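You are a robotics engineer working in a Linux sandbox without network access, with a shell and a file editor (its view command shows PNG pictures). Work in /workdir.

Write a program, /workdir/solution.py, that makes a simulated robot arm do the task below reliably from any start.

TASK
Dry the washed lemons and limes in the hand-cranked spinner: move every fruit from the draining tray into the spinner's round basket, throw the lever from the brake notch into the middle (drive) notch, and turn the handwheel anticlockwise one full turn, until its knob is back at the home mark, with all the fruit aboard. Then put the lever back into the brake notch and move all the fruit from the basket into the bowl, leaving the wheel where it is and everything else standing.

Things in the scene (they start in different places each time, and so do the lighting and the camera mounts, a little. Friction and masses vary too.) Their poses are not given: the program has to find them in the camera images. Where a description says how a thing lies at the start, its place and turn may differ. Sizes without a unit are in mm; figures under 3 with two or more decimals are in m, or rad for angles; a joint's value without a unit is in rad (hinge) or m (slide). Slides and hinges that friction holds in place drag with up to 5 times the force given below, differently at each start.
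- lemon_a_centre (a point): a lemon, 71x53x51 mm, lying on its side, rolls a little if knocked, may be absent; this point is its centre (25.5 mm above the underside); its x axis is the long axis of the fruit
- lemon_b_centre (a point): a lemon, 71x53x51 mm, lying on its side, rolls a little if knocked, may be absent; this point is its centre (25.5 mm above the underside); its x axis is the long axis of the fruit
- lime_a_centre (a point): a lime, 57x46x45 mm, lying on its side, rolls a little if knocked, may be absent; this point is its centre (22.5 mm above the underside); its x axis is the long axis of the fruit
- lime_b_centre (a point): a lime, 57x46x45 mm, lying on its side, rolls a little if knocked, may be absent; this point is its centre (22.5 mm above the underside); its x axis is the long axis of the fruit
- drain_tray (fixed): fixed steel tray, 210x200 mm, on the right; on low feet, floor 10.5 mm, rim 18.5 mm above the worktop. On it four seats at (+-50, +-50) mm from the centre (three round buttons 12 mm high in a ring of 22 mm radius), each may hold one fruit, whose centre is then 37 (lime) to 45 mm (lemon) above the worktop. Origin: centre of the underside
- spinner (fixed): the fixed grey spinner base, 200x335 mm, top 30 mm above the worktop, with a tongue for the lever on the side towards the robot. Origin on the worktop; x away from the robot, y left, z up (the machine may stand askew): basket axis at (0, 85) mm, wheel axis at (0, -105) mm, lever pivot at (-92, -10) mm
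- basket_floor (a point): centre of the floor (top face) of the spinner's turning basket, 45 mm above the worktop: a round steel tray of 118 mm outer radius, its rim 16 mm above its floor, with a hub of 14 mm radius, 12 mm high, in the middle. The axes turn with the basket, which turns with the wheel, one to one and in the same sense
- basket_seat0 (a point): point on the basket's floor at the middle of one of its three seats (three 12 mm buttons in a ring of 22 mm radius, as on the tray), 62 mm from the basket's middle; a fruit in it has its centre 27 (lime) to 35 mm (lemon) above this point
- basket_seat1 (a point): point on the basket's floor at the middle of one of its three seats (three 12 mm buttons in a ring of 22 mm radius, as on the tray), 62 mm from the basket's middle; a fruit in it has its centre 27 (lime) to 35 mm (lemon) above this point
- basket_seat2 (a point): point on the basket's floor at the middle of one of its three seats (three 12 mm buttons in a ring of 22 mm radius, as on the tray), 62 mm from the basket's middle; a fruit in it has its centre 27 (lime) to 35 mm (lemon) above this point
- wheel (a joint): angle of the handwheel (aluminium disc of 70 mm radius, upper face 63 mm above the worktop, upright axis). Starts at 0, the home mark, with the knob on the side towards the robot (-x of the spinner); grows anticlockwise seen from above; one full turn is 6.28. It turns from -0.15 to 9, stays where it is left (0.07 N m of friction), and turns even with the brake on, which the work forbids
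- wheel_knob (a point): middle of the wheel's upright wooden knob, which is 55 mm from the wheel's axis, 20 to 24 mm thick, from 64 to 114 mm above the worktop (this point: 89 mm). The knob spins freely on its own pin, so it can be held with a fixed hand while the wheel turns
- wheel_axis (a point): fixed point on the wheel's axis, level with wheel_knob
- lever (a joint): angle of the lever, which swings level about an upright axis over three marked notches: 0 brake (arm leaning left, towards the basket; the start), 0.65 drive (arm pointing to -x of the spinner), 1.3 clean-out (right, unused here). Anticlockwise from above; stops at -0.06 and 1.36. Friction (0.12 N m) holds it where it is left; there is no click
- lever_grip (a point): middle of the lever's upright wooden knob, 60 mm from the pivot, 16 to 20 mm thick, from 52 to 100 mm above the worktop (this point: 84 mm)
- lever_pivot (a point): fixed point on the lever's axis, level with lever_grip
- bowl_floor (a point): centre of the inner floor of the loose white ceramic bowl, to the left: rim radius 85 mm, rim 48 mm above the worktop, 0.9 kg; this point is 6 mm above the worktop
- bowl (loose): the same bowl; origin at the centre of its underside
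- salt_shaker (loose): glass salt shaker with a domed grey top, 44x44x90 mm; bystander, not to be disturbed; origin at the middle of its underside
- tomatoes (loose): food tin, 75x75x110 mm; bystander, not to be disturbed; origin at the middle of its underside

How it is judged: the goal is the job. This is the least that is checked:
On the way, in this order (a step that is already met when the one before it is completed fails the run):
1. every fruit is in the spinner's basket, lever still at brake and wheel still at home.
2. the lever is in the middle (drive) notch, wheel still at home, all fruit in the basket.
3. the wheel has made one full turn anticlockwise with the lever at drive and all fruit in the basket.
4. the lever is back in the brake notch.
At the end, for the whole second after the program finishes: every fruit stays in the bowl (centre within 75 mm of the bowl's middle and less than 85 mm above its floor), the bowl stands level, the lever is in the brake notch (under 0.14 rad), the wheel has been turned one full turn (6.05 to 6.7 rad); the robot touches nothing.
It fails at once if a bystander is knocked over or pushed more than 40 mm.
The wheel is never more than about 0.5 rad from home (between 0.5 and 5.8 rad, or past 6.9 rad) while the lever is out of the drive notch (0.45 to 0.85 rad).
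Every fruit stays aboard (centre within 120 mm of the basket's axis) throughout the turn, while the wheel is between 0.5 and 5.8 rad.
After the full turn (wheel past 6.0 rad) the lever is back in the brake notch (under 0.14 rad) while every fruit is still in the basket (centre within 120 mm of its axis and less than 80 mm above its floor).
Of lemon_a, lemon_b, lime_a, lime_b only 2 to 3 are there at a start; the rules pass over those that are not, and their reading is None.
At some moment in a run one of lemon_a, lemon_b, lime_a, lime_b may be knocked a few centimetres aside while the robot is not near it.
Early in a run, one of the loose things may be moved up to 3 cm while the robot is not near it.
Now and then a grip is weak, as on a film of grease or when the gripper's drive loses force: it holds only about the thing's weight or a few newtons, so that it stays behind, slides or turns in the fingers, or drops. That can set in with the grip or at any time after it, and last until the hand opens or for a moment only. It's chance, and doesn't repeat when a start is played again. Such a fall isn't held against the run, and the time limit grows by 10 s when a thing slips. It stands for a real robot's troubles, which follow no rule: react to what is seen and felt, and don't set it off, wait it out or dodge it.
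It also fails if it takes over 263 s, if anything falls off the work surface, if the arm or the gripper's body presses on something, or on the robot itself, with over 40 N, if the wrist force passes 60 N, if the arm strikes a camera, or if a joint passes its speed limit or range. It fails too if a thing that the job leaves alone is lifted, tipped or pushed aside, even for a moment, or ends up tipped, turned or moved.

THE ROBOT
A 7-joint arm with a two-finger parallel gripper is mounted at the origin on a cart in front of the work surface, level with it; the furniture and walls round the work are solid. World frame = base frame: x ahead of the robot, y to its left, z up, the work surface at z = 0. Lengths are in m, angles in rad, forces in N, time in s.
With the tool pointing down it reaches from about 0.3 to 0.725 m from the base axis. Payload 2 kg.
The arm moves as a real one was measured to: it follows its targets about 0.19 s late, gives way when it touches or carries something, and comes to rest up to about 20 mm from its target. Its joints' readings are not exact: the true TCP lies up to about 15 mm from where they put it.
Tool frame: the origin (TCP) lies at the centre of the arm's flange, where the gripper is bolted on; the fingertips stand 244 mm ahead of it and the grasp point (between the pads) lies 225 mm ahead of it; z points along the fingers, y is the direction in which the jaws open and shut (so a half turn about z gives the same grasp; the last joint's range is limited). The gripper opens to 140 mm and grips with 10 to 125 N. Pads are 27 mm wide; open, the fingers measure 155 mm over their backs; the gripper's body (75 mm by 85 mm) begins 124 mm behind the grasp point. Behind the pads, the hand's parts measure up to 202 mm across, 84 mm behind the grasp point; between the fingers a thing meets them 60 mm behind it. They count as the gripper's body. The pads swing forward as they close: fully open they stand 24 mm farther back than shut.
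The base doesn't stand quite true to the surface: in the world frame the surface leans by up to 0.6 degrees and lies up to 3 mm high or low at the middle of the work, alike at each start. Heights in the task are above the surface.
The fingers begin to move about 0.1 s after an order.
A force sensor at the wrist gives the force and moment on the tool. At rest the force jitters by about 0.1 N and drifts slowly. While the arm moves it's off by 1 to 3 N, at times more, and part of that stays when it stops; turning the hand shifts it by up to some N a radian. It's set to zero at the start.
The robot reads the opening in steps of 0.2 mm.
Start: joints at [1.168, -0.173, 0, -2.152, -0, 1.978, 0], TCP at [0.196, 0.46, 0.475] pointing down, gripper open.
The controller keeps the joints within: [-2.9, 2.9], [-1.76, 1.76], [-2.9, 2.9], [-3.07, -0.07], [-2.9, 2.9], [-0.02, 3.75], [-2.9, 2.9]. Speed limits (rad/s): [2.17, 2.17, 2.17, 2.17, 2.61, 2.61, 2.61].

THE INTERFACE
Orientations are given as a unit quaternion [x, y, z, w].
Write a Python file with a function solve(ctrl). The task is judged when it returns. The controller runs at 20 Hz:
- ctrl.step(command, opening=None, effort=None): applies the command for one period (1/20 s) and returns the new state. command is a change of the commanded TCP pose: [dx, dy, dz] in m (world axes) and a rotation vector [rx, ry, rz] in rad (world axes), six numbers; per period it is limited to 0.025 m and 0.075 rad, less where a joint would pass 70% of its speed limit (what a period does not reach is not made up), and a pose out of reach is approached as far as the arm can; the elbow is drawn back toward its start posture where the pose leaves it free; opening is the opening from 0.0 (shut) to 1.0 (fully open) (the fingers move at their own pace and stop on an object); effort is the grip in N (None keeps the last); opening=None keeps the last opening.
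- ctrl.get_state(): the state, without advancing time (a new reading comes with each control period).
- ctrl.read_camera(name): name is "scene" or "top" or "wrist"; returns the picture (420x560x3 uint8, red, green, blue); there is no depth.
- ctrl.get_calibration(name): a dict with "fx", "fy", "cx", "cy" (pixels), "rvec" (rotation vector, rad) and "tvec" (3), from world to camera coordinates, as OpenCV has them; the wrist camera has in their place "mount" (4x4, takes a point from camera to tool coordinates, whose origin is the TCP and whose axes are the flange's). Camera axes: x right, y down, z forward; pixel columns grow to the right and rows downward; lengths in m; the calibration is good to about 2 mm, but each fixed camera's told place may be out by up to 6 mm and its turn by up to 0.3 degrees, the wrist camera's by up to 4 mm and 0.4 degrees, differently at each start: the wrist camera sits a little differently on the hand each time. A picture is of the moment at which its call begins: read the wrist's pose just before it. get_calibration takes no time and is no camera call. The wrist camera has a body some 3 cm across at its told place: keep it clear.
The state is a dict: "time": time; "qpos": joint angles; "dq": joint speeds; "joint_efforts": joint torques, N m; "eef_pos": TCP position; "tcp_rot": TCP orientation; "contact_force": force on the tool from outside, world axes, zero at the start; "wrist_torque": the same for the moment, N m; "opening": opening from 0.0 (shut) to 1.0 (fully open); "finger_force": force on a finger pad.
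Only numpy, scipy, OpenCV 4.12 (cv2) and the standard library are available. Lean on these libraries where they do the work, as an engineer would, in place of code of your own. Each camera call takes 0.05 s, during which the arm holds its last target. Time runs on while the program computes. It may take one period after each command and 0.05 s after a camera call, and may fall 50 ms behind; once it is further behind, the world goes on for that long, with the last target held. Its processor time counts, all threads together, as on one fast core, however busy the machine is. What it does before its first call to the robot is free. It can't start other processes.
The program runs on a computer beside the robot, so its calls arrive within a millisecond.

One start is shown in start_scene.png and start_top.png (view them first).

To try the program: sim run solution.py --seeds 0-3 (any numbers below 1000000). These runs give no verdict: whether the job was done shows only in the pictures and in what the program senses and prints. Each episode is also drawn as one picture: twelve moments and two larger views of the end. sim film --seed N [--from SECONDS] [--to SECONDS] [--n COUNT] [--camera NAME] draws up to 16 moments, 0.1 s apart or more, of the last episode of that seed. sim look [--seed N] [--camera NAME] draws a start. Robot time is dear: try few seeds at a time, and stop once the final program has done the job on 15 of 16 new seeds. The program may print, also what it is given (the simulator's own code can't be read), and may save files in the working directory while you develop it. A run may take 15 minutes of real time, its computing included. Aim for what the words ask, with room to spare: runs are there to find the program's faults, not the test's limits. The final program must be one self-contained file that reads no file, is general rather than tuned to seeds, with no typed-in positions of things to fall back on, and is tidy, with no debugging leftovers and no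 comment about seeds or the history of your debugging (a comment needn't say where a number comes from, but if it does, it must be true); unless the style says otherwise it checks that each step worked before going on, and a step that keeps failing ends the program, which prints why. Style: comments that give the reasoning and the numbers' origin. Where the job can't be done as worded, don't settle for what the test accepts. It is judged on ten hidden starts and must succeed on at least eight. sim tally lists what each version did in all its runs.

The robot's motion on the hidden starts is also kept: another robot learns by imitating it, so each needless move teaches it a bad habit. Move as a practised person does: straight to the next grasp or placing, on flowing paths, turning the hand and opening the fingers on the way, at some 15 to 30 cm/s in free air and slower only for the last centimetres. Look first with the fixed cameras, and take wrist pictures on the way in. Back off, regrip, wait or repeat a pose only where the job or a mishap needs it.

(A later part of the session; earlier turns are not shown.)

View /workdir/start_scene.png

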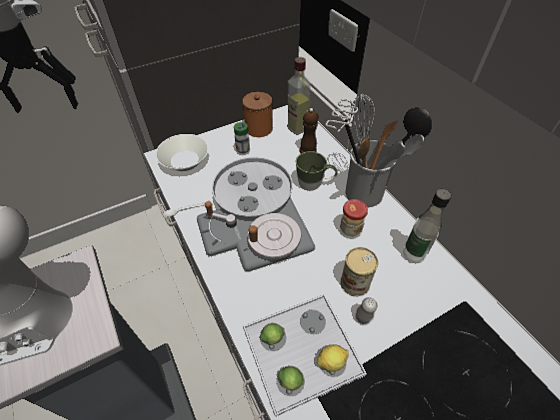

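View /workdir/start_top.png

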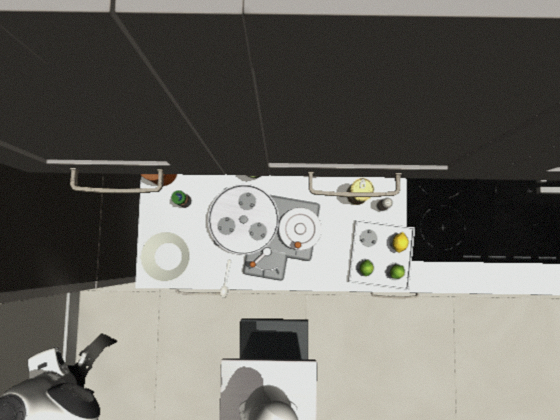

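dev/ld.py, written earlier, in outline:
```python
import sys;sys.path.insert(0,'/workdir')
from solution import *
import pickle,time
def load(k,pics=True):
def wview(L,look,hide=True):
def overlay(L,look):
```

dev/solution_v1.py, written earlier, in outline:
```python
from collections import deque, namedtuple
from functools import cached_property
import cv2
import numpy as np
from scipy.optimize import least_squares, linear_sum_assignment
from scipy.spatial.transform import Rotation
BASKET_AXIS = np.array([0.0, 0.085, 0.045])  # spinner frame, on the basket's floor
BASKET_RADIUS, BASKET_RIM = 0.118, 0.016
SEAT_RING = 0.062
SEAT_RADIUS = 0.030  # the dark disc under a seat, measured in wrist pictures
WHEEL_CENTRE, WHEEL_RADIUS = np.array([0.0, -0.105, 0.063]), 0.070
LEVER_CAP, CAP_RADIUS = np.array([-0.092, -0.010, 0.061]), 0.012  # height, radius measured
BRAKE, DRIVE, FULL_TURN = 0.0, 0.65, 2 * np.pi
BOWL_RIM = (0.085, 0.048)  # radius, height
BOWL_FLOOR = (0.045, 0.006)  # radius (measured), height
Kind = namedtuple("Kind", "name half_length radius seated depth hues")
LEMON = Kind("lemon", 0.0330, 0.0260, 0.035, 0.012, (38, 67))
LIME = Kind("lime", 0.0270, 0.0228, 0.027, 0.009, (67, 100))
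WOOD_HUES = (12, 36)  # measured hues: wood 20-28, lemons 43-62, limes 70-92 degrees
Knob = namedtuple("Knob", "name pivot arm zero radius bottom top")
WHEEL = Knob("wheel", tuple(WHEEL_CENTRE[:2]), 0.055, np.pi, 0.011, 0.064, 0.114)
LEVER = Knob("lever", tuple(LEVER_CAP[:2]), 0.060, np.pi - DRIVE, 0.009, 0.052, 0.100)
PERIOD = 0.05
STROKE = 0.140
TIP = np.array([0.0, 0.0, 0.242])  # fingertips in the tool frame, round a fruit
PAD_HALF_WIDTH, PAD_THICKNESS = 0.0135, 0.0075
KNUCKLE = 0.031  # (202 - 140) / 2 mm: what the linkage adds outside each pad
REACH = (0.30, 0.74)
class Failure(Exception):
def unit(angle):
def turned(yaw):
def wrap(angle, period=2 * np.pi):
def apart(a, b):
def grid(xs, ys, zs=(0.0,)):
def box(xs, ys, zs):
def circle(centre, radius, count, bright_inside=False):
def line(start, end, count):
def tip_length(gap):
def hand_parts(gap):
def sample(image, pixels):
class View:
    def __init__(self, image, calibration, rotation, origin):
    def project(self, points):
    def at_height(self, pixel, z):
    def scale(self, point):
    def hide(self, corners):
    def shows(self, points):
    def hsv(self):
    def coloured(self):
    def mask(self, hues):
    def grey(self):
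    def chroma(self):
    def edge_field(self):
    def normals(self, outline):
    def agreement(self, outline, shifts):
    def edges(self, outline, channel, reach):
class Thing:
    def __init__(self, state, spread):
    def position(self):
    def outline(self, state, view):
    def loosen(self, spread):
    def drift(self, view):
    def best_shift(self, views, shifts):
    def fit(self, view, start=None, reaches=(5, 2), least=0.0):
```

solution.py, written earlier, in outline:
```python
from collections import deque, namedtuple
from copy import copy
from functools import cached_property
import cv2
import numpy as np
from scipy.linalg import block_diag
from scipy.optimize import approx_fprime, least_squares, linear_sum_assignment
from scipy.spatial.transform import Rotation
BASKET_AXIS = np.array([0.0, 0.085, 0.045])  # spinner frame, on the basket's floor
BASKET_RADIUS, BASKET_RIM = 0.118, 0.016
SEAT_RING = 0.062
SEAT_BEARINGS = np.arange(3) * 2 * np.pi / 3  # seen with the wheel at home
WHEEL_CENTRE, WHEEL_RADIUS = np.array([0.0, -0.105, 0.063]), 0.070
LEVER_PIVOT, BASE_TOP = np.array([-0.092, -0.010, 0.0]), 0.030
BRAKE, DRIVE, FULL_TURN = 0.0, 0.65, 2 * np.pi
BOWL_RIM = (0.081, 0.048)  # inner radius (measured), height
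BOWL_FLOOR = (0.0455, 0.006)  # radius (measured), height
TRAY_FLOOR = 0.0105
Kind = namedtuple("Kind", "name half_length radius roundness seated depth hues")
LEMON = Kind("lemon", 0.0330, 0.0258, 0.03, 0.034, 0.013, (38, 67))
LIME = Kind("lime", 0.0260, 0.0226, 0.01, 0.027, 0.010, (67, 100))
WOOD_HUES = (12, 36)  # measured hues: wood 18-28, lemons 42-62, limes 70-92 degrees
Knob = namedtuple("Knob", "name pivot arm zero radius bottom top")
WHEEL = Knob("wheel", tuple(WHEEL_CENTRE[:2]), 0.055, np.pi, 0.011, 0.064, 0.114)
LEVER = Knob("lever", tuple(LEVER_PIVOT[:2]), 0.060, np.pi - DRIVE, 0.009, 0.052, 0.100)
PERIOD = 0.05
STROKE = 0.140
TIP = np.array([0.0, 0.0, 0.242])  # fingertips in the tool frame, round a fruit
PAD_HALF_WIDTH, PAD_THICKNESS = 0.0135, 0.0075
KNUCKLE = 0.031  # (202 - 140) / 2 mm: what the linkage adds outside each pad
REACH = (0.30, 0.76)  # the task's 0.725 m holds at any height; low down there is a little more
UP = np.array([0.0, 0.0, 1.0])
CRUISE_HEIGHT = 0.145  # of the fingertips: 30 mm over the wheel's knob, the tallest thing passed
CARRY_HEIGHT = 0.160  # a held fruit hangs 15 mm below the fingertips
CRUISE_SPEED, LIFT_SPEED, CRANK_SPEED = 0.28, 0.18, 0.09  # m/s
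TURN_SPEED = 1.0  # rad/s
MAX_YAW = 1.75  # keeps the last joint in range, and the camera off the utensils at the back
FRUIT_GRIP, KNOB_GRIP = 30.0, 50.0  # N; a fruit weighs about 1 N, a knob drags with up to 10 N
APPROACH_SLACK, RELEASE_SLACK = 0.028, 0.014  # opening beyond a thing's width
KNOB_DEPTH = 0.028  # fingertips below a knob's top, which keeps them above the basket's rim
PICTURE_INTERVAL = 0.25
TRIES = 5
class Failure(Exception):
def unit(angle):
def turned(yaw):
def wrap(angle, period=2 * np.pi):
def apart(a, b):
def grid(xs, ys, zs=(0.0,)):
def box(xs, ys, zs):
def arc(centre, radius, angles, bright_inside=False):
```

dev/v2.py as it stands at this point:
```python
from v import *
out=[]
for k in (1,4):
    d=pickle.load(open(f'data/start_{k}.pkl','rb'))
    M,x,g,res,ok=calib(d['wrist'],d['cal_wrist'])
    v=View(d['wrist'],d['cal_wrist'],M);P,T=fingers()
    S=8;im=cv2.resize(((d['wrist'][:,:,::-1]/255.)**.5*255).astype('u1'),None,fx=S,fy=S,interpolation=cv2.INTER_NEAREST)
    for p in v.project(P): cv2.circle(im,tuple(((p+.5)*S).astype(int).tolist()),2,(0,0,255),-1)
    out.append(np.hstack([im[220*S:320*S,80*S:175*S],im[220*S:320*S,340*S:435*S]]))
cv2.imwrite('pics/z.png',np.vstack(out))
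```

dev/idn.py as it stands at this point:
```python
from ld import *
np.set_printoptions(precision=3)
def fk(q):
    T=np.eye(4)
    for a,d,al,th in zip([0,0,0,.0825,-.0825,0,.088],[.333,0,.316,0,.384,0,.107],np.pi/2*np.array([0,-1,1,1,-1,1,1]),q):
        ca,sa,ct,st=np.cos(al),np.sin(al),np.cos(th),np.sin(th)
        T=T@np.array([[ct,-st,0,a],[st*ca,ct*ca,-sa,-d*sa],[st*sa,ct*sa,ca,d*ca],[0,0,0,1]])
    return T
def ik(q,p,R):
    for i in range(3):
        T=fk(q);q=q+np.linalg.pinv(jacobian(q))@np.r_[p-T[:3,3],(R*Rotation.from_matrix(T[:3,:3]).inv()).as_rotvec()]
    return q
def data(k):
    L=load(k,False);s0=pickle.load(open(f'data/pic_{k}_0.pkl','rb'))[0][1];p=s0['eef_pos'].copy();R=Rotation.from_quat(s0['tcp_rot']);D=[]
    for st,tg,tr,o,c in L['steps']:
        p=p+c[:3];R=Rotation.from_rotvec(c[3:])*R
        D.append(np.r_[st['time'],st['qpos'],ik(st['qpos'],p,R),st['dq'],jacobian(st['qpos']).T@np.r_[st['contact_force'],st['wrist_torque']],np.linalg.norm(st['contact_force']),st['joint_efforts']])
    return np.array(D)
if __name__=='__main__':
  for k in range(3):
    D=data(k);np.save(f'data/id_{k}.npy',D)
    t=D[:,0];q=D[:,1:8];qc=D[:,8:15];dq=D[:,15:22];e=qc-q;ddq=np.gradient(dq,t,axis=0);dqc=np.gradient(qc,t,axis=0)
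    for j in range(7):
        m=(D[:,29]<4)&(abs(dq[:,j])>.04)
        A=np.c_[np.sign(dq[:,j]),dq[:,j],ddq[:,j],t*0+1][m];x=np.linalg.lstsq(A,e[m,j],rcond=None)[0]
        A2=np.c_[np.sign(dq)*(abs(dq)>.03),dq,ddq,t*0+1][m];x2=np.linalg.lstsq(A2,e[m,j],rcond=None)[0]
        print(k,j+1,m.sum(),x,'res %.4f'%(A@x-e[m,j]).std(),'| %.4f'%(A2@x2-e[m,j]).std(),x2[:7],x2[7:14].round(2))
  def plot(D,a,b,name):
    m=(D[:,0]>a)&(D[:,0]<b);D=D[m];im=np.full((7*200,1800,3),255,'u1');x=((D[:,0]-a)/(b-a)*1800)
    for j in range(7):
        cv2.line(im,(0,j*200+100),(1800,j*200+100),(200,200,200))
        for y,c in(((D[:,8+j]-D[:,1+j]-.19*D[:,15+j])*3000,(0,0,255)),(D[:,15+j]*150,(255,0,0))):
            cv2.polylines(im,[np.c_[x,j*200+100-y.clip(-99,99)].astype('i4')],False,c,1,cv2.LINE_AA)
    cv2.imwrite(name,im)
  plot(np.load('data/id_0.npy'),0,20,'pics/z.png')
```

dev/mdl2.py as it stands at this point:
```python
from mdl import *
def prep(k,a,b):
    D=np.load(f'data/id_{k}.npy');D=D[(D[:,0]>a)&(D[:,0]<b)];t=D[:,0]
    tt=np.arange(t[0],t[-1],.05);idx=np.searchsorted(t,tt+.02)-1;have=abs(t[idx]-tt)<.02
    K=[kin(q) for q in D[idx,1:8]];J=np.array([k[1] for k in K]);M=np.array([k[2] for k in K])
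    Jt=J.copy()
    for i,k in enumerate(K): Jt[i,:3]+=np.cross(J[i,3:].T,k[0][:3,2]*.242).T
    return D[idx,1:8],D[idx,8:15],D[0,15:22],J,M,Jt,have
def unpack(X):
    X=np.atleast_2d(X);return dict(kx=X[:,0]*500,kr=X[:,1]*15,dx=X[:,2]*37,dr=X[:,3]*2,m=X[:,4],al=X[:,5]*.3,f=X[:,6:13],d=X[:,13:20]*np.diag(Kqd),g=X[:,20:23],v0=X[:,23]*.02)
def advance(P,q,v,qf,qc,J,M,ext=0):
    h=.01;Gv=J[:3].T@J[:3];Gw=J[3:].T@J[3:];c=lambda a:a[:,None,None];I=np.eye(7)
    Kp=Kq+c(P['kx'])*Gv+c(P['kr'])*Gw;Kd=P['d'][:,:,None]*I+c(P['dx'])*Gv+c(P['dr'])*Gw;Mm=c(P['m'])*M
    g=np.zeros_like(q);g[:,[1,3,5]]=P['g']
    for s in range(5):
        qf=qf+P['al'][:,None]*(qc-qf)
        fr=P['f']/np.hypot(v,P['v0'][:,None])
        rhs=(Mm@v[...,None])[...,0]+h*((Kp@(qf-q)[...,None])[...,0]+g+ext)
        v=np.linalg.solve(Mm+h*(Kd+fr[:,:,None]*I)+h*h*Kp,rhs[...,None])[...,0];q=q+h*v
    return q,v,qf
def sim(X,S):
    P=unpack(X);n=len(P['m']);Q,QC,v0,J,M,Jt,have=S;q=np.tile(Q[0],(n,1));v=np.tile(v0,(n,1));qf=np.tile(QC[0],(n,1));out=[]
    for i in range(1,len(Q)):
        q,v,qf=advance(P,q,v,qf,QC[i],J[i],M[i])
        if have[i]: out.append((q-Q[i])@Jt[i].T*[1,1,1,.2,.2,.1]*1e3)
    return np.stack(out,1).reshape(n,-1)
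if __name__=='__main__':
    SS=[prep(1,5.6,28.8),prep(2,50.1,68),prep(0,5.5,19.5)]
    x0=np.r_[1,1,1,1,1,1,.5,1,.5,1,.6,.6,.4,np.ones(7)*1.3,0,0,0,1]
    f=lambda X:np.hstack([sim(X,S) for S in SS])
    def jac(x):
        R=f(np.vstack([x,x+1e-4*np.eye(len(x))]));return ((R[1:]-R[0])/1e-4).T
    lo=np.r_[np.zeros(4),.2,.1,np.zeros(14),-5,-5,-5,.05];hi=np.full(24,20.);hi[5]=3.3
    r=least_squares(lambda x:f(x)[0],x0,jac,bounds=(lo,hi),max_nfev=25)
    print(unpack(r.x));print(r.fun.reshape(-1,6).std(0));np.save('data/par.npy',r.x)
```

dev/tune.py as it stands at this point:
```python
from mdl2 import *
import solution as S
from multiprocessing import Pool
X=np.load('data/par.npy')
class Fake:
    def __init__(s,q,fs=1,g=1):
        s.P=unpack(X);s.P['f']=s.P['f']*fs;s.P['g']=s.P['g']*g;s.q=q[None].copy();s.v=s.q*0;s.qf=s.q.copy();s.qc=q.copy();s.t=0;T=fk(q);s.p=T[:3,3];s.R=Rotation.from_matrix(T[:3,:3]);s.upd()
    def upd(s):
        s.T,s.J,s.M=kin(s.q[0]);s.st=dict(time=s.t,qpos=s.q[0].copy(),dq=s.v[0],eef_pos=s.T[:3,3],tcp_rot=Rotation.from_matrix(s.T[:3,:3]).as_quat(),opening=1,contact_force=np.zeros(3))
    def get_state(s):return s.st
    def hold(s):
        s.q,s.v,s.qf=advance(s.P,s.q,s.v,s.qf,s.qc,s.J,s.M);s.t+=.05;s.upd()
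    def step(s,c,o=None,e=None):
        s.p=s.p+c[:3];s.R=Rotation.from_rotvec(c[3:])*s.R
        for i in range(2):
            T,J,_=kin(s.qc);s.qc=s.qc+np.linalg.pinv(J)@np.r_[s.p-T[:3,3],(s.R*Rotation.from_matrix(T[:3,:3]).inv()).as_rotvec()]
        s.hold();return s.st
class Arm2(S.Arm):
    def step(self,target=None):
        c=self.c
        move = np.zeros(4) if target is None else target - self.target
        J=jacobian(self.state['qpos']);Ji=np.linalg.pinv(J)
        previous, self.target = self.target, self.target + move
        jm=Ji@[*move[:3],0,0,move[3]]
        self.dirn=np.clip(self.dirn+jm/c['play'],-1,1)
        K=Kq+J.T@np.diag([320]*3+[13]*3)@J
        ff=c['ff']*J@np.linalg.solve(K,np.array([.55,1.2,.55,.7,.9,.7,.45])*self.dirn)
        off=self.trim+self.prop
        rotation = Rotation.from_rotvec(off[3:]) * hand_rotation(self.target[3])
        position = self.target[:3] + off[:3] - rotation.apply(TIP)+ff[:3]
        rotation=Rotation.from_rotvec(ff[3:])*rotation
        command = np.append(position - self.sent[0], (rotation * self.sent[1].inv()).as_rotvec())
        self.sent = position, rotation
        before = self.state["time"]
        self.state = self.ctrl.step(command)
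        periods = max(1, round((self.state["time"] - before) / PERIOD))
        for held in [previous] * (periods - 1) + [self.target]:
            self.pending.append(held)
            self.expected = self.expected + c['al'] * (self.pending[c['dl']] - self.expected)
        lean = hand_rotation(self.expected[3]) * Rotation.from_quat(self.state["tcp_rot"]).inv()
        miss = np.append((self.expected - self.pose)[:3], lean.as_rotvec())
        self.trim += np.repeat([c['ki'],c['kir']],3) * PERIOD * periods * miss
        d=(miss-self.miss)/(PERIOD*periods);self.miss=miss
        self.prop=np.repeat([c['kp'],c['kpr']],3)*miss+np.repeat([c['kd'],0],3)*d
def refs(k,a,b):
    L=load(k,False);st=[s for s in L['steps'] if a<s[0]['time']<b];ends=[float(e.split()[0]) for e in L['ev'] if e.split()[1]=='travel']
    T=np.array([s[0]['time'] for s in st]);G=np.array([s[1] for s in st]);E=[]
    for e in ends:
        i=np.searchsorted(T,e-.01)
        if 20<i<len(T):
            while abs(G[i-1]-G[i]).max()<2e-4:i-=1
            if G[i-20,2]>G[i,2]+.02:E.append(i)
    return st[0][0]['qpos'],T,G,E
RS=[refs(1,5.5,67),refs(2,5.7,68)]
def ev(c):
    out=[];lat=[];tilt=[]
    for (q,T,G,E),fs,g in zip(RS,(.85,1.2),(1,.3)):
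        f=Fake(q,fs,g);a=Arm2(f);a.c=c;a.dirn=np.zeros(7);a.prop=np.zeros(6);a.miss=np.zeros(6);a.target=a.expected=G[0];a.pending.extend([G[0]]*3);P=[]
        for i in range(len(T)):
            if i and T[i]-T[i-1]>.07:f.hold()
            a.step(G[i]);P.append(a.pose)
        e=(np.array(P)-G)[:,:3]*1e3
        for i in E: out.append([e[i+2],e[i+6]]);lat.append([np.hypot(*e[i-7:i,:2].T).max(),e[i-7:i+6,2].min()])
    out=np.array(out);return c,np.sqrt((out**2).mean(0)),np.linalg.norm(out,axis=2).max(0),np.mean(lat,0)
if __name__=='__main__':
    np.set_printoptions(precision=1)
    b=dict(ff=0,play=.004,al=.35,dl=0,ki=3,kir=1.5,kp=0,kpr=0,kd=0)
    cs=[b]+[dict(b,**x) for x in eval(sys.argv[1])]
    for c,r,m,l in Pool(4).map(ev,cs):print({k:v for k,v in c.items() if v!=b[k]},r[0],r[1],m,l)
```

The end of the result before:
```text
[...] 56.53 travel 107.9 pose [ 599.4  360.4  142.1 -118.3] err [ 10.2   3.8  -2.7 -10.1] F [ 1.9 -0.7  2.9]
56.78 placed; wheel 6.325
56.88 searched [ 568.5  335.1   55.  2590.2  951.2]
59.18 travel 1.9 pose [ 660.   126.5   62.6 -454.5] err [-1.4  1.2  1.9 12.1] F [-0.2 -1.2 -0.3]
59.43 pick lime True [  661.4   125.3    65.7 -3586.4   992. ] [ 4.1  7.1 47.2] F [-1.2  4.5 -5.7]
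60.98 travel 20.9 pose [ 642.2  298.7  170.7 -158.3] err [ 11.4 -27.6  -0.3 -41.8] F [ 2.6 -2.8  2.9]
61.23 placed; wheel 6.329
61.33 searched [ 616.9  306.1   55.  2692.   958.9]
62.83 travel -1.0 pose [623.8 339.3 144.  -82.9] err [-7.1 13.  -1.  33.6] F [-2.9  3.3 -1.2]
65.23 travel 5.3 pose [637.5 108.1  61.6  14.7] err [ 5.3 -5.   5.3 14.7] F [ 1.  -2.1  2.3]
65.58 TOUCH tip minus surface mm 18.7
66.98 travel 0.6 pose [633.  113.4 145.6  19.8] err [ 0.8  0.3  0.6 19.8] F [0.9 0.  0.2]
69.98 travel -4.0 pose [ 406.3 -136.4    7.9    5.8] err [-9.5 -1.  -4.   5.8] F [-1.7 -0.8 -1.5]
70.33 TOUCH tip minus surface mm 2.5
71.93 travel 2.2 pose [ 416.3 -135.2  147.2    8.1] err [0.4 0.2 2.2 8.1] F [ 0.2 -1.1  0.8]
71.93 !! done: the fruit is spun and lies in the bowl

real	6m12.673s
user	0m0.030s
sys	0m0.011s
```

```bash
cd /workdir; cat > dev/pl.py <<'E'
from ld import *
L=load(int(sys.argv[1]),False);a,b=float(sys.argv[2]),float(sys.argv[3])
S=[s for s in L['steps'] if a<=s[0]['time']<=b];t=np.array([s[0]['time'] for s in S]);G=np.array([s[1][:3] for s in S]);P=[]
for s in S: R,p,_=flange(s[0]['qpos']+s[5]);P.append(p+R@TIP)
P=np.array(P);FB=np.array([s[2][:3] for s in S]);F=np.array([s[0]['contact_force'] for s in S])
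tt=np.arange(t[0],t[-1]+.01,.05);C=G[np.searchsorted(t,tt+.02)-1];y=C[0];Y=[]
for i in range(len(C)):y=y+.35*(C[max(i-2,0)]-y);Y.append(y)
Y=np.array(Y)[np.round((t-t[0])/.05).astype(int).clip(0,len(C)-1)]
im=np.full((5*260,1800,3),255,'u1');x=(t-a)/(b-a)*1800
def pl(r,y,c):cv2.polylines(im,[np.c_[x,r*260+130-np.clip(y,-129,129)].astype('i4')],False,c,1,cv2.LINE_AA)
for r in range(5):
    for d in(-50,0,50):cv2.line(im,(0,r*260+130+d),(1800,r*260+130+d),(215,215,215) if d else (150,150,150))
for s in range(int(a)+1,int(b)+1):u=int((s-a)/(b-a)*1800);cv2.line(im,(u,0),(u,1300),(230,230,230));cv2.putText(im,str(s),(u,12),0,.45,(0,0,0))
for j in range(3):pl(j,(P-Y)[:,j]*1e4,(0,0,255));pl(j,FB[:,j]*5e3,(0,160,0));pl(j,np.gradient(P[:,j],t)*400,(255,0,0));pl(3,F[:,j]*10,[(0,0,255),(0,160,0),(255,0,0)][j])
pl(4,P[:,2]*1000-120,(0,0,0));pl(4,np.array([s[0]['opening'] for s in S])*140-100,(0,0,255))
cv2.imwrite('pics/z.png',im)
E
python3 dev/pl.py 3 0 16
```

View /workdir/pics/z.png

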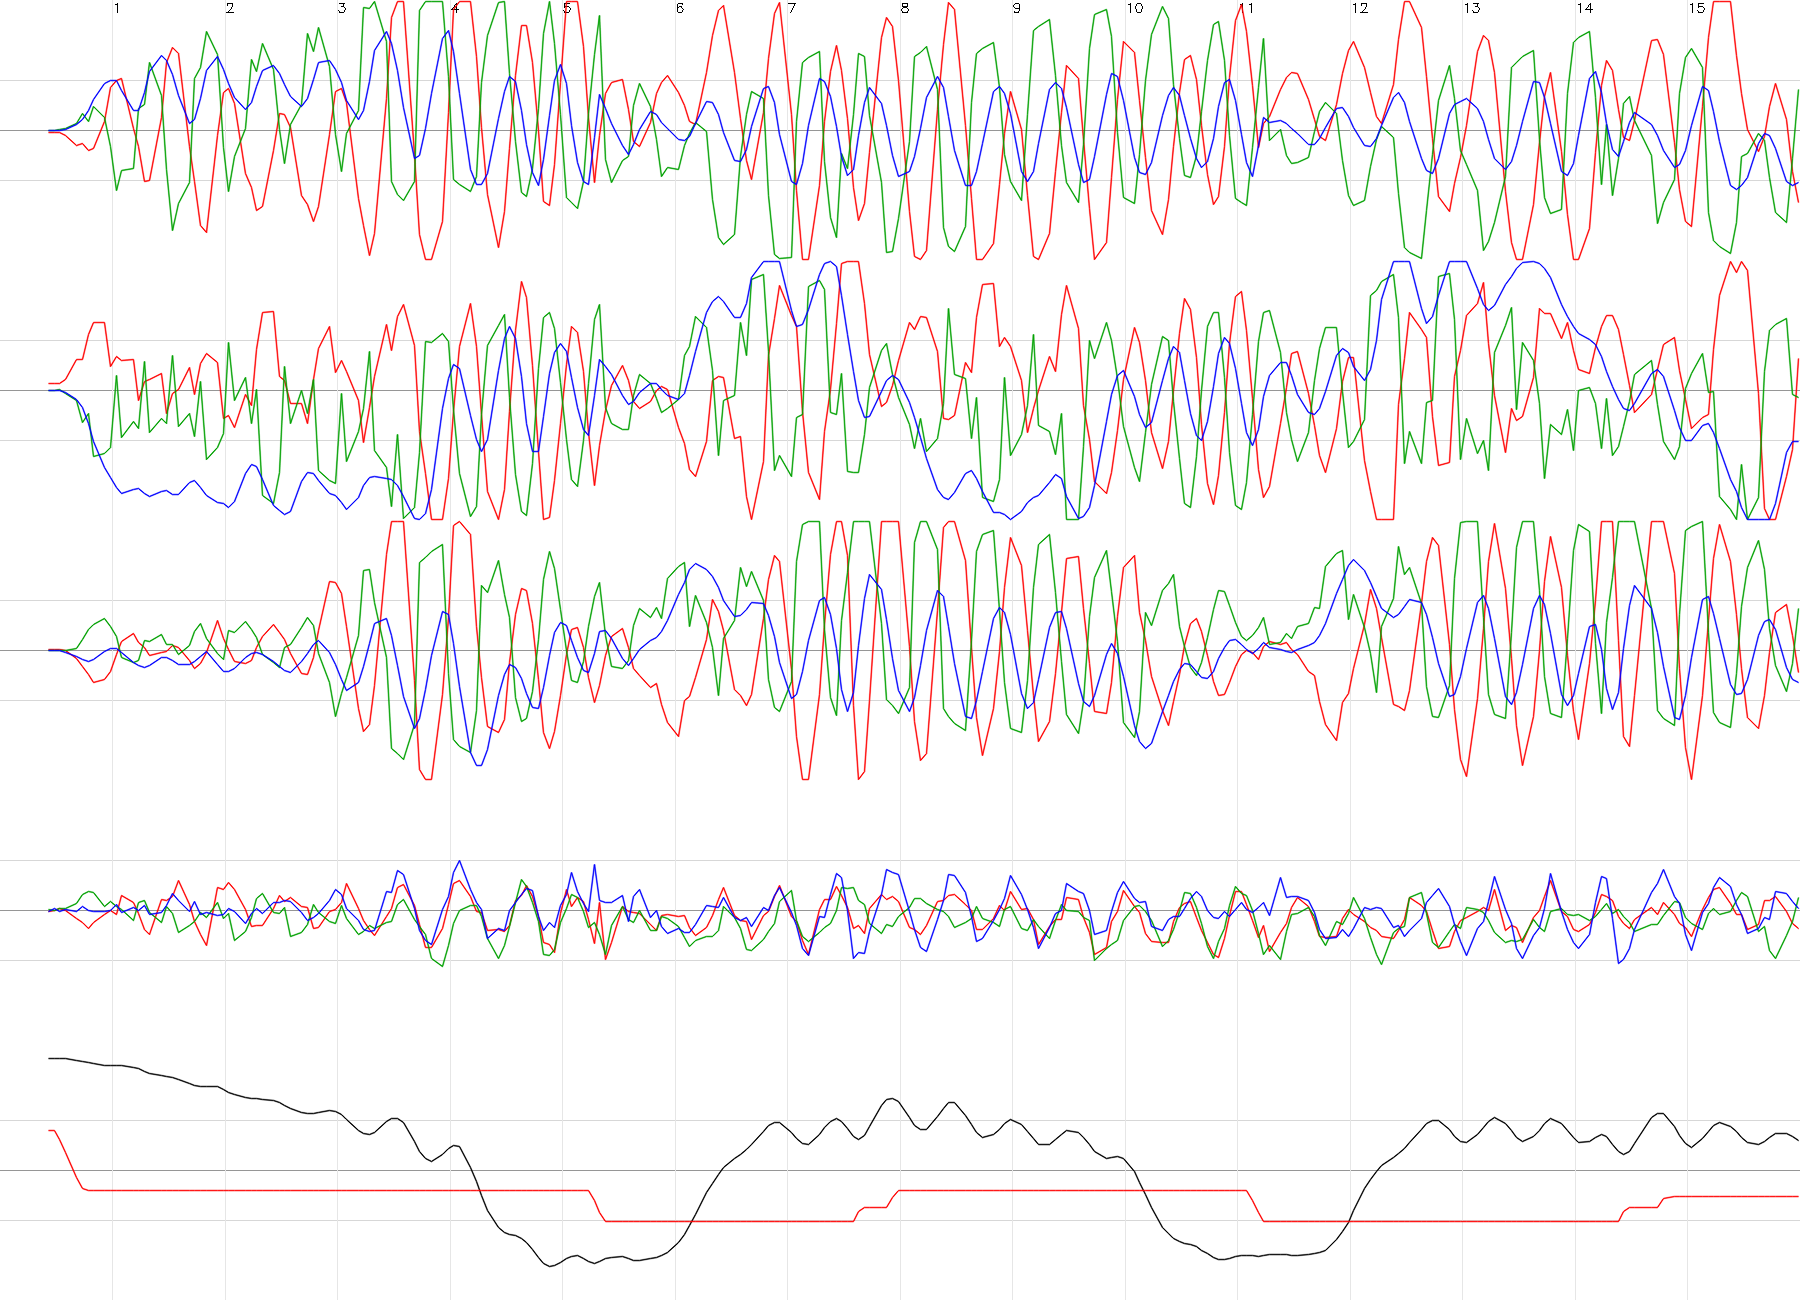

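```bash
cd /workdir; mkdir -p data/osc; python3 - <<'E'
import sys;sys.path.insert(0,'dev')
s=open('dev/idn.py').read()
s=s.replace("from ld import *","from ld import *\njacobian=lambda q:flange(q)[2]").replace("for st,tg,tr,o,c in L['steps']","for st,tg,tr,o,c,*_ in L['steps']")
open('dev/idn.py','w').write(s)
import idn,numpy as np
for k in (1,3): np.save(f'data/id_{10+k}.npy',idn.data(k))
s=open('dev/mdl2.py').read()
s=s.replace("v0=X[:,23]*.02)","v0=X[:,23]*.02,dl=X[:,24]*.1)")
s=s.replace("        qf=qf+P['al'][:,None]*(qc-qf)","""        w=np.clip(((s+1)*h+.05*np.arange(4)[None]-P['dl'][:,None])/h,0,1);w=np.diff(np.c_[0*w[:,0],w],axis=1)
        qf=qf+P['al'][:,None]*(w@qc-qf)""")
s=s.replace("advance(P,q,v,qf,QC[i],J[i],M[i])","advance(P,q,v,qf,QC[np.maximum(i-np.arange(4),0)],J[i],M[i])")
s=s.replace("prep(0,5.5,19.5)]","prep(13,5.6,22),prep(11,5.5,16)]").replace("0,0,0,1]","0,0,0,.3,.65]").replace("x0=np.r_[1,1,1,1,1,1,","x0=np.r_[.7,1,.7,1,1,2,").replace("-5,-5,-5,.05];hi=np.full(24,20.);hi[5]=3.3","-5,-5,-5,.05,0];hi=np.full(25,20.);hi[5]=3.3;hi[24]=1.45")
open('dev/mdl2.py','w').write(s)
s=open('dev/tune.py').read()
s=s.replace("import solution as S","import solution_v1 as S")
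s=s.replace("s.qc=q.copy();","s.qc=q.copy();s.h=[q.copy()]*4;").replace("s.q,s.v,s.qf=advance(s.P,s.q,s.v,s.qf,s.qc,","s.h=[s.qc]+s.h[:3];s.q,s.v,s.qf=advance(s.P,s.q,s.v,s.qf,np.array(s.h),")
s=s.replace("L=load(k,False);","L=pickle.load(open(f'data/old/run_{k}.pkl','rb'));").replace("Arm2(S.Arm)","Arm2(S.Arm)").replace("        c=self.c\n","        c=self.c;hand_rotation=S.hand_rotation\n")
s=s.replace("self.prop=np.repeat([c['kp'],c['kpr']],3)*miss+np.repeat([c['kd'],0],3)*d","self.prop+=c['lp']*(np.repeat([c['kp'],c['kpr']],3)*miss+np.repeat([c['kd'],0],3)*d-self.prop)").replace("kpr=0,kd=0)","kpr=0,kd=0,lp=1)")
s=s.replace("out=[];lat=[];tilt=[]","out=[];lat=[];acc=[]").replace("        e=(np.array(P)","        V=np.gradient(np.array(P)[:,:3],T,axis=0);acc.append(np.sqrt((np.gradient(V,T,axis=0)**2).sum(1).mean())*100)\n        e=(np.array(P)").replace("np.mean(lat,0)","np.r_[np.mean(lat,0),np.mean(acc)]")
open('dev/tune.py','w').write(s)
E
export OMP_NUM_THREADS=1 OPENBLAS_NUM_THREADS=1; python3 dev/mdl2.py; python3 dev/tune.py "[dict(kir=0,ki=1.5,kp=1.3,kd=.1)]+[dict(ff=ff,ki=ki,kir=0,kp=kp,kd=kd) for ff in(0,.8) for ki in(0,.7,1.5) for kp,kd in((0,0),(.4,0),(.4,.05),(.7,.05))]"
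```

```text
{'kx': array([260.119]), 'kr': array([13.114]), 'dx': array([20.885]), 'dr': array([1.696]), 'm': array([0.655]), 'al': array([0.699]), 'f': array([[0.582, 1.006, 0.533, 0.684, 0.904, 0.723, 0.53 ]]), 'd': array([[7.181, 6.2  , 5.762, 5.174, 2.574, 2.363, 1.082]]), 'g': array([[ 1.009, -0.584,  0.165]]), 'v0': array([0.01]), 'dl': array([0.089])}
[1.366 1.652 1.745 0.89  0.746 0.382]
{} [3.6 3.2 6.8] [4.7 2.7 4.2] [13.6 11.8] [ 9.2 -5.9 42.7]
{'ki': 1.5, 'kir': 0, 'kp': 1.3, 'kd': 0.1} [672.7 420.4 444.4] [532.4 346.  519.1] [1357.2 1331.9] [ 1119.6  -324.1 14556.6]
{'ki': 0, 'kir': 0} [5.1 1.8 4.5] [4.2 1.6 3.8] [13.9  9.9] [ 7.5 -2.4 38.3]
{'ki': 0, 'kir': 0, 'kp': 0.4} [3.7 1.1 3.6] [2.6 1.  2.6] [12.2  7.2] [ 6.  -1.9 39.8]
{'ki': 0, 'kir': 0, 'kp': 0.4, 'kd': 0.05} [3.5 1.2 3.4] [2.7 1.1 2.5] [11.3  6.5] [ 6.  -1.2 39.1]
{'ki': 0, 'kir': 0, 'kp': 0.7, 'kd': 0.05} [2.9 1.  3.1] [2.  0.9 2. ] [10.5  5.3] [ 5.6 -0.9 40.9]
{'ki': 0.7, 'kir': 0} [6.  2.5 3.4] [5.  2.2 2.4] [14.2 11.9] [ 8.3 -1.6 39.2]
{'ki': 0.7, 'kir': 0, 'kp': 0.4} [3.9 1.4 2.7] [2.9 1.1 1.5] [9.5 7.3] [ 6.3 -0.9 40.7]
{'ki': 0.7, 'kir': 0, 'kp': 0.4, 'kd': 0.05} [3.8 1.4 2.9] [3.  1.1 1.6] [8.6 6.9] [ 6.3 -0.  39.7]
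{'ki': 0.7, 'kir': 0, 'kp': 0.7, 'kd': 0.05} [3.  1.1 2.9] [2.2 0.8 1.6] [8.2 5.1] [ 5.7  0.2 41.7]
{'ki': 1.5, 'kir': 0} [5.3 3.4 4.7] [4.  2.7 3.7] [16.4 13. ] [ 8.7 -4.1 40.3]
{'ki': 1.5, 'kir': 0, 'kp': 0.4} [3.4 2.  3.1] [2.4 1.4 1.7] [10.2  8.2] [ 6.7 -2.1 41.8]
{'ki': 1.5, 'kir': 0, 'kp': 0.4, 'kd': 0.05} [3.6 2.  2.7] [2.8 1.5 1.5] [9.7 8. ] [ 6.6 -1.1 40.5]
{'ki': 1.5, 'kir': 0, 'kp': 0.7, 'kd': 0.05} [2.8 1.5 2.7] [2.1 1.  1.4] [8.6 5.5] [ 6.  -0.4 42.6]
{'ff': 0.8, 'ki': 0, 'kir': 0} [1.8 1.  7.3] [1.2 1.  6.6] [16.8 10.1] [ 3.9 -6.9 37.6]
{'ff': 0.8, 'ki': 0, 'kir': 0, 'kp': 0.4} [1.5 0.6 5.4] [0.8 0.6 4.2] [14.   6.8] [ 3.1 -4.8 38.3]
{'ff': 0.8, 'ki': 0, 'kir': 0, 'kp': 0.4, 'kd': 0.05} [1.3 0.7 4.9] [0.7 0.7 3.9] [13.8  6.5] [ 3.1 -4.3 37.5]
{'ff': 0.8, 'ki': 0, 'kir': 0, 'kp': 0.7, 'kd': 0.05} [1.1 0.7 4.1] [0.6 0.6 2.9] [12.7  4.9] [ 3.1 -3.4 38.4]
{'ff': 0.8, 'ki': 0.7, 'kir': 0} [3.4 2.4 4.9] [3.  2.1 3.9] [12.5  9.6] [ 5.1 -4.7 38.2]
{'ff': 0.8, 'ki': 0.7, 'kir': 0, 'kp': 0.4} [2.1 1.5 3.4] [1.6 1.1 1.9] [10.4  5.7] [ 4.1 -2.8 38.8]
{'ff': 0.8, 'ki': 0.7, 'kir': 0, 'kp': 0.4, 'kd': 0.05} [2.  1.5 3. ] [1.6 1.1 1.6] [10.4  4.9] [ 3.9 -2.3 37.9]
{'ff': 0.8, 'ki': 0.7, 'kir': 0, 'kp': 0.7, 'kd': 0.05} [1.5 1.1 2.7] [1.1 0.8 0.9] [9.8 3.2] [ 3.7 -1.6 38.8]
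{'ff': 0.8, 'ki': 1.5, 'kir': 0} [3.8 3.3 5.6] [3.2 2.5 4.2] [12.4 11. ] [ 6.3 -5.5 38.7]
{'ff': 0.8, 'ki': 1.5, 'kir': 0, 'kp': 0.4} [2.2 2.  3.6] [1.8 1.3 1.9] [10.1  6.8] [ 5.  -3.1 39.4]
{'ff': 0.8, 'ki': 1.5, 'kir': 0, 'kp': 0.4, 'kd': 0.05} [2.2 2.  3.2] [1.9 1.4 1.7] [10.4  6.4] [ 4.7 -2.6 38.3]
{'ff': 0.8, 'ki': 1.5, 'kir': 0, 'kp': 0.7, 'kd': 0.05} [1.6 1.5 2.8] [1.4 1.  0.9] [10.   4.1] [ 4.4 -1.7 39.3]
```

```bash
cd /workdir; export OMP_NUM_THREADS=1 OPENBLAS_NUM_THREADS=1; python3 dev/tune.py "[dict(ff=.8,ki=.7,kir=0,kp=.5,kd=.03,al=al,play=pl) for al in(.3,.35,.42) for pl in(.002,.005,.012)]+[dict(ff=ff,ki=.7,kir=0,kp=.5,kd=kd) for ff in(.6,1) for kd in(0,.03)]"; sed 's/(.85,1.2)/(.15,.15)/' dev/tune.py > dev/tune2.py;  python3 dev/tune2.py "[dict(ff=.1,ki=.7*m,kir=0,kp=.5*m,kd=kd*m) for kd in(0,.03) for m in(1,1.5,2,2.5)]"
```

```text
{} [3.6 3.2 6.8] [4.7 2.7 4.2] [13.6 11.8] [ 9.2 -5.9 42.7]
{'ff': 0.8, 'play': 0.002, 'al': 0.3, 'ki': 0.7, 'kir': 0, 'kp': 0.5, 'kd': 0.03} [1.6 2.3 2.3] [1.1 1.9 0.8] [9.  3.4] [ 5.1 -1.  37.6]
{'ff': 0.8, 'play': 0.005, 'al': 0.3, 'ki': 0.7, 'kir': 0, 'kp': 0.5, 'kd': 0.03} [1.5 2.5 2.4] [1.  2.  0.7] [9.1 3.4] [ 5.  -1.  37.5]
{'ff': 0.8, 'play': 0.012, 'al': 0.3, 'ki': 0.7, 'kir': 0, 'kp': 0.5, 'kd': 0.03} [1.4 2.6 2.5] [1.  2.1 0.9] [9.4 3.5] [ 4.9 -1.  38.2]
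{'ff': 0.8, 'play': 0.002, 'ki': 0.7, 'kir': 0, 'kp': 0.5, 'kd': 0.03} [1.8 1.2 2.9] [1.4 0.9 1.3] [10.2  4.5] [ 3.9 -2.1 38.5]
{'ff': 0.8, 'play': 0.005, 'ki': 0.7, 'kir': 0, 'kp': 0.5, 'kd': 0.03} [1.8 1.4 2.9] [1.4 1.  1.4] [10.3  4.5] [ 3.8 -2.2 38.4]
{'ff': 0.8, 'play': 0.012, 'ki': 0.7, 'kir': 0, 'kp': 0.5, 'kd': 0.03} [1.7 1.5 3.1] [1.4 1.2 1.7] [10.5  4.5] [ 3.7 -2.2 39.1]
{'ff': 0.8, 'play': 0.002, 'al': 0.42, 'ki': 0.7, 'kir': 0, 'kp': 0.5, 'kd': 0.03} [2.3 1.  3.9] [1.8 1.  2.2] [11.7  6.2] [ 3.7 -3.3 39.5]
{'ff': 0.8, 'play': 0.005, 'al': 0.42, 'ki': 0.7, 'kir': 0, 'kp': 0.5, 'kd': 0.03} [2.3 1.  3.9] [1.9 0.9 2.2] [11.8  6.2] [ 3.7 -3.3 39.4]
{'ff': 0.8, 'play': 0.012, 'al': 0.42, 'ki': 0.7, 'kir': 0, 'kp': 0.5, 'kd': 0.03} [2.2 1.1 4. ] [1.9 1.  2.5] [12.   6.3] [ 3.6 -3.3 40.1]
{'ff': 0.6, 'ki': 0.7, 'kir': 0, 'kp': 0.5} [2.3 1.3 2.9] [1.7 0.9 1.2] [9.9 5.4] [ 4.3 -2.  39.5]
{'ff': 0.6, 'ki': 0.7, 'kir': 0, 'kp': 0.5, 'kd': 0.03} [2.2 1.3 2.7] [1.7 0.9 1. ] [9.8 4.8] [ 4.2 -1.6 38.8]
{'ff': 1, 'ki': 0.7, 'kir': 0, 'kp': 0.5} [1.7 1.4 3.4] [1.4 1.1 1.9] [10.6  4.6] [ 3.8 -2.9 38.7]
{'ff': 1, 'ki': 0.7, 'kir': 0, 'kp': 0.5, 'kd': 0.03} [1.6 1.4 3.3] [1.4 1.1 1.8] [10.8  4.1] [ 3.6 -2.7 38.1]
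{} [2.1 2.9 5.1] [3.  1.6 3.4] [11.   7.9] [ 8.4 -4.2 41.2]
{'ff': 0.1, 'ki': 0.7, 'kir': 0, 'kp': 0.5} [1.4 1.1 3.3] [1.1 0.9 0.9] [10.7  4. ] [ 3.9 -2.5 38.5]
{'ff': 0.1, 'ki': 1.0499999999999998, 'kir': 0, 'kp': 0.75} [1.2 1.1 3. ] [1.6 1.2 1.5] [10.7  5.9] [ 4.3 -1.6 39.6]
{'ff': 0.1, 'ki': 1.4, 'kir': 0, 'kp': 1.0} [1.4 1.8 3.3] [2.2 2.1 2.3] [10.9 10.5] [ 4.9 -1.7 43.8]
{'ff': 0.1, 'ki': 1.75, 'kir': 0, 'kp': 1.25} [492.7 290.3 446. ] [461.7 349.6 455.8] [1320.8 1546.6] [  918.1  -313.6 13524. ]
{'ff': 0.1, 'ki': 0.7, 'kir': 0, 'kp': 0.5, 'kd': 0.03} [1.3 1.2 3.2] [1.1 0.9 0.6] [10.9  2.9] [ 3.5 -2.3 37.6]
{'ff': 0.1, 'ki': 1.0499999999999998, 'kir': 0, 'kp': 0.75, 'kd': 0.045} [1.1 1.3 3.1] [1.1 1.  0.9] [10.8  3.7] [ 3.8 -1.5 38.5]
{'ff': 0.1, 'ki': 1.4, 'kir': 0, 'kp': 1.0, 'kd': 0.06} [ 4.1 11.4 10.2] [ 2.  11.4  4.7] [65.7 56.7] [ 12.7  -5.4 162.8]
{'ff': 0.1, 'ki': 1.75, 'kir': 0, 'kp': 1.25, 'kd': 0.075} [562.  421.1 459.3] [625.8 389.3 530.6] [1527.4 1490.4] [ 1035.8  -325.8 14499.3]
```

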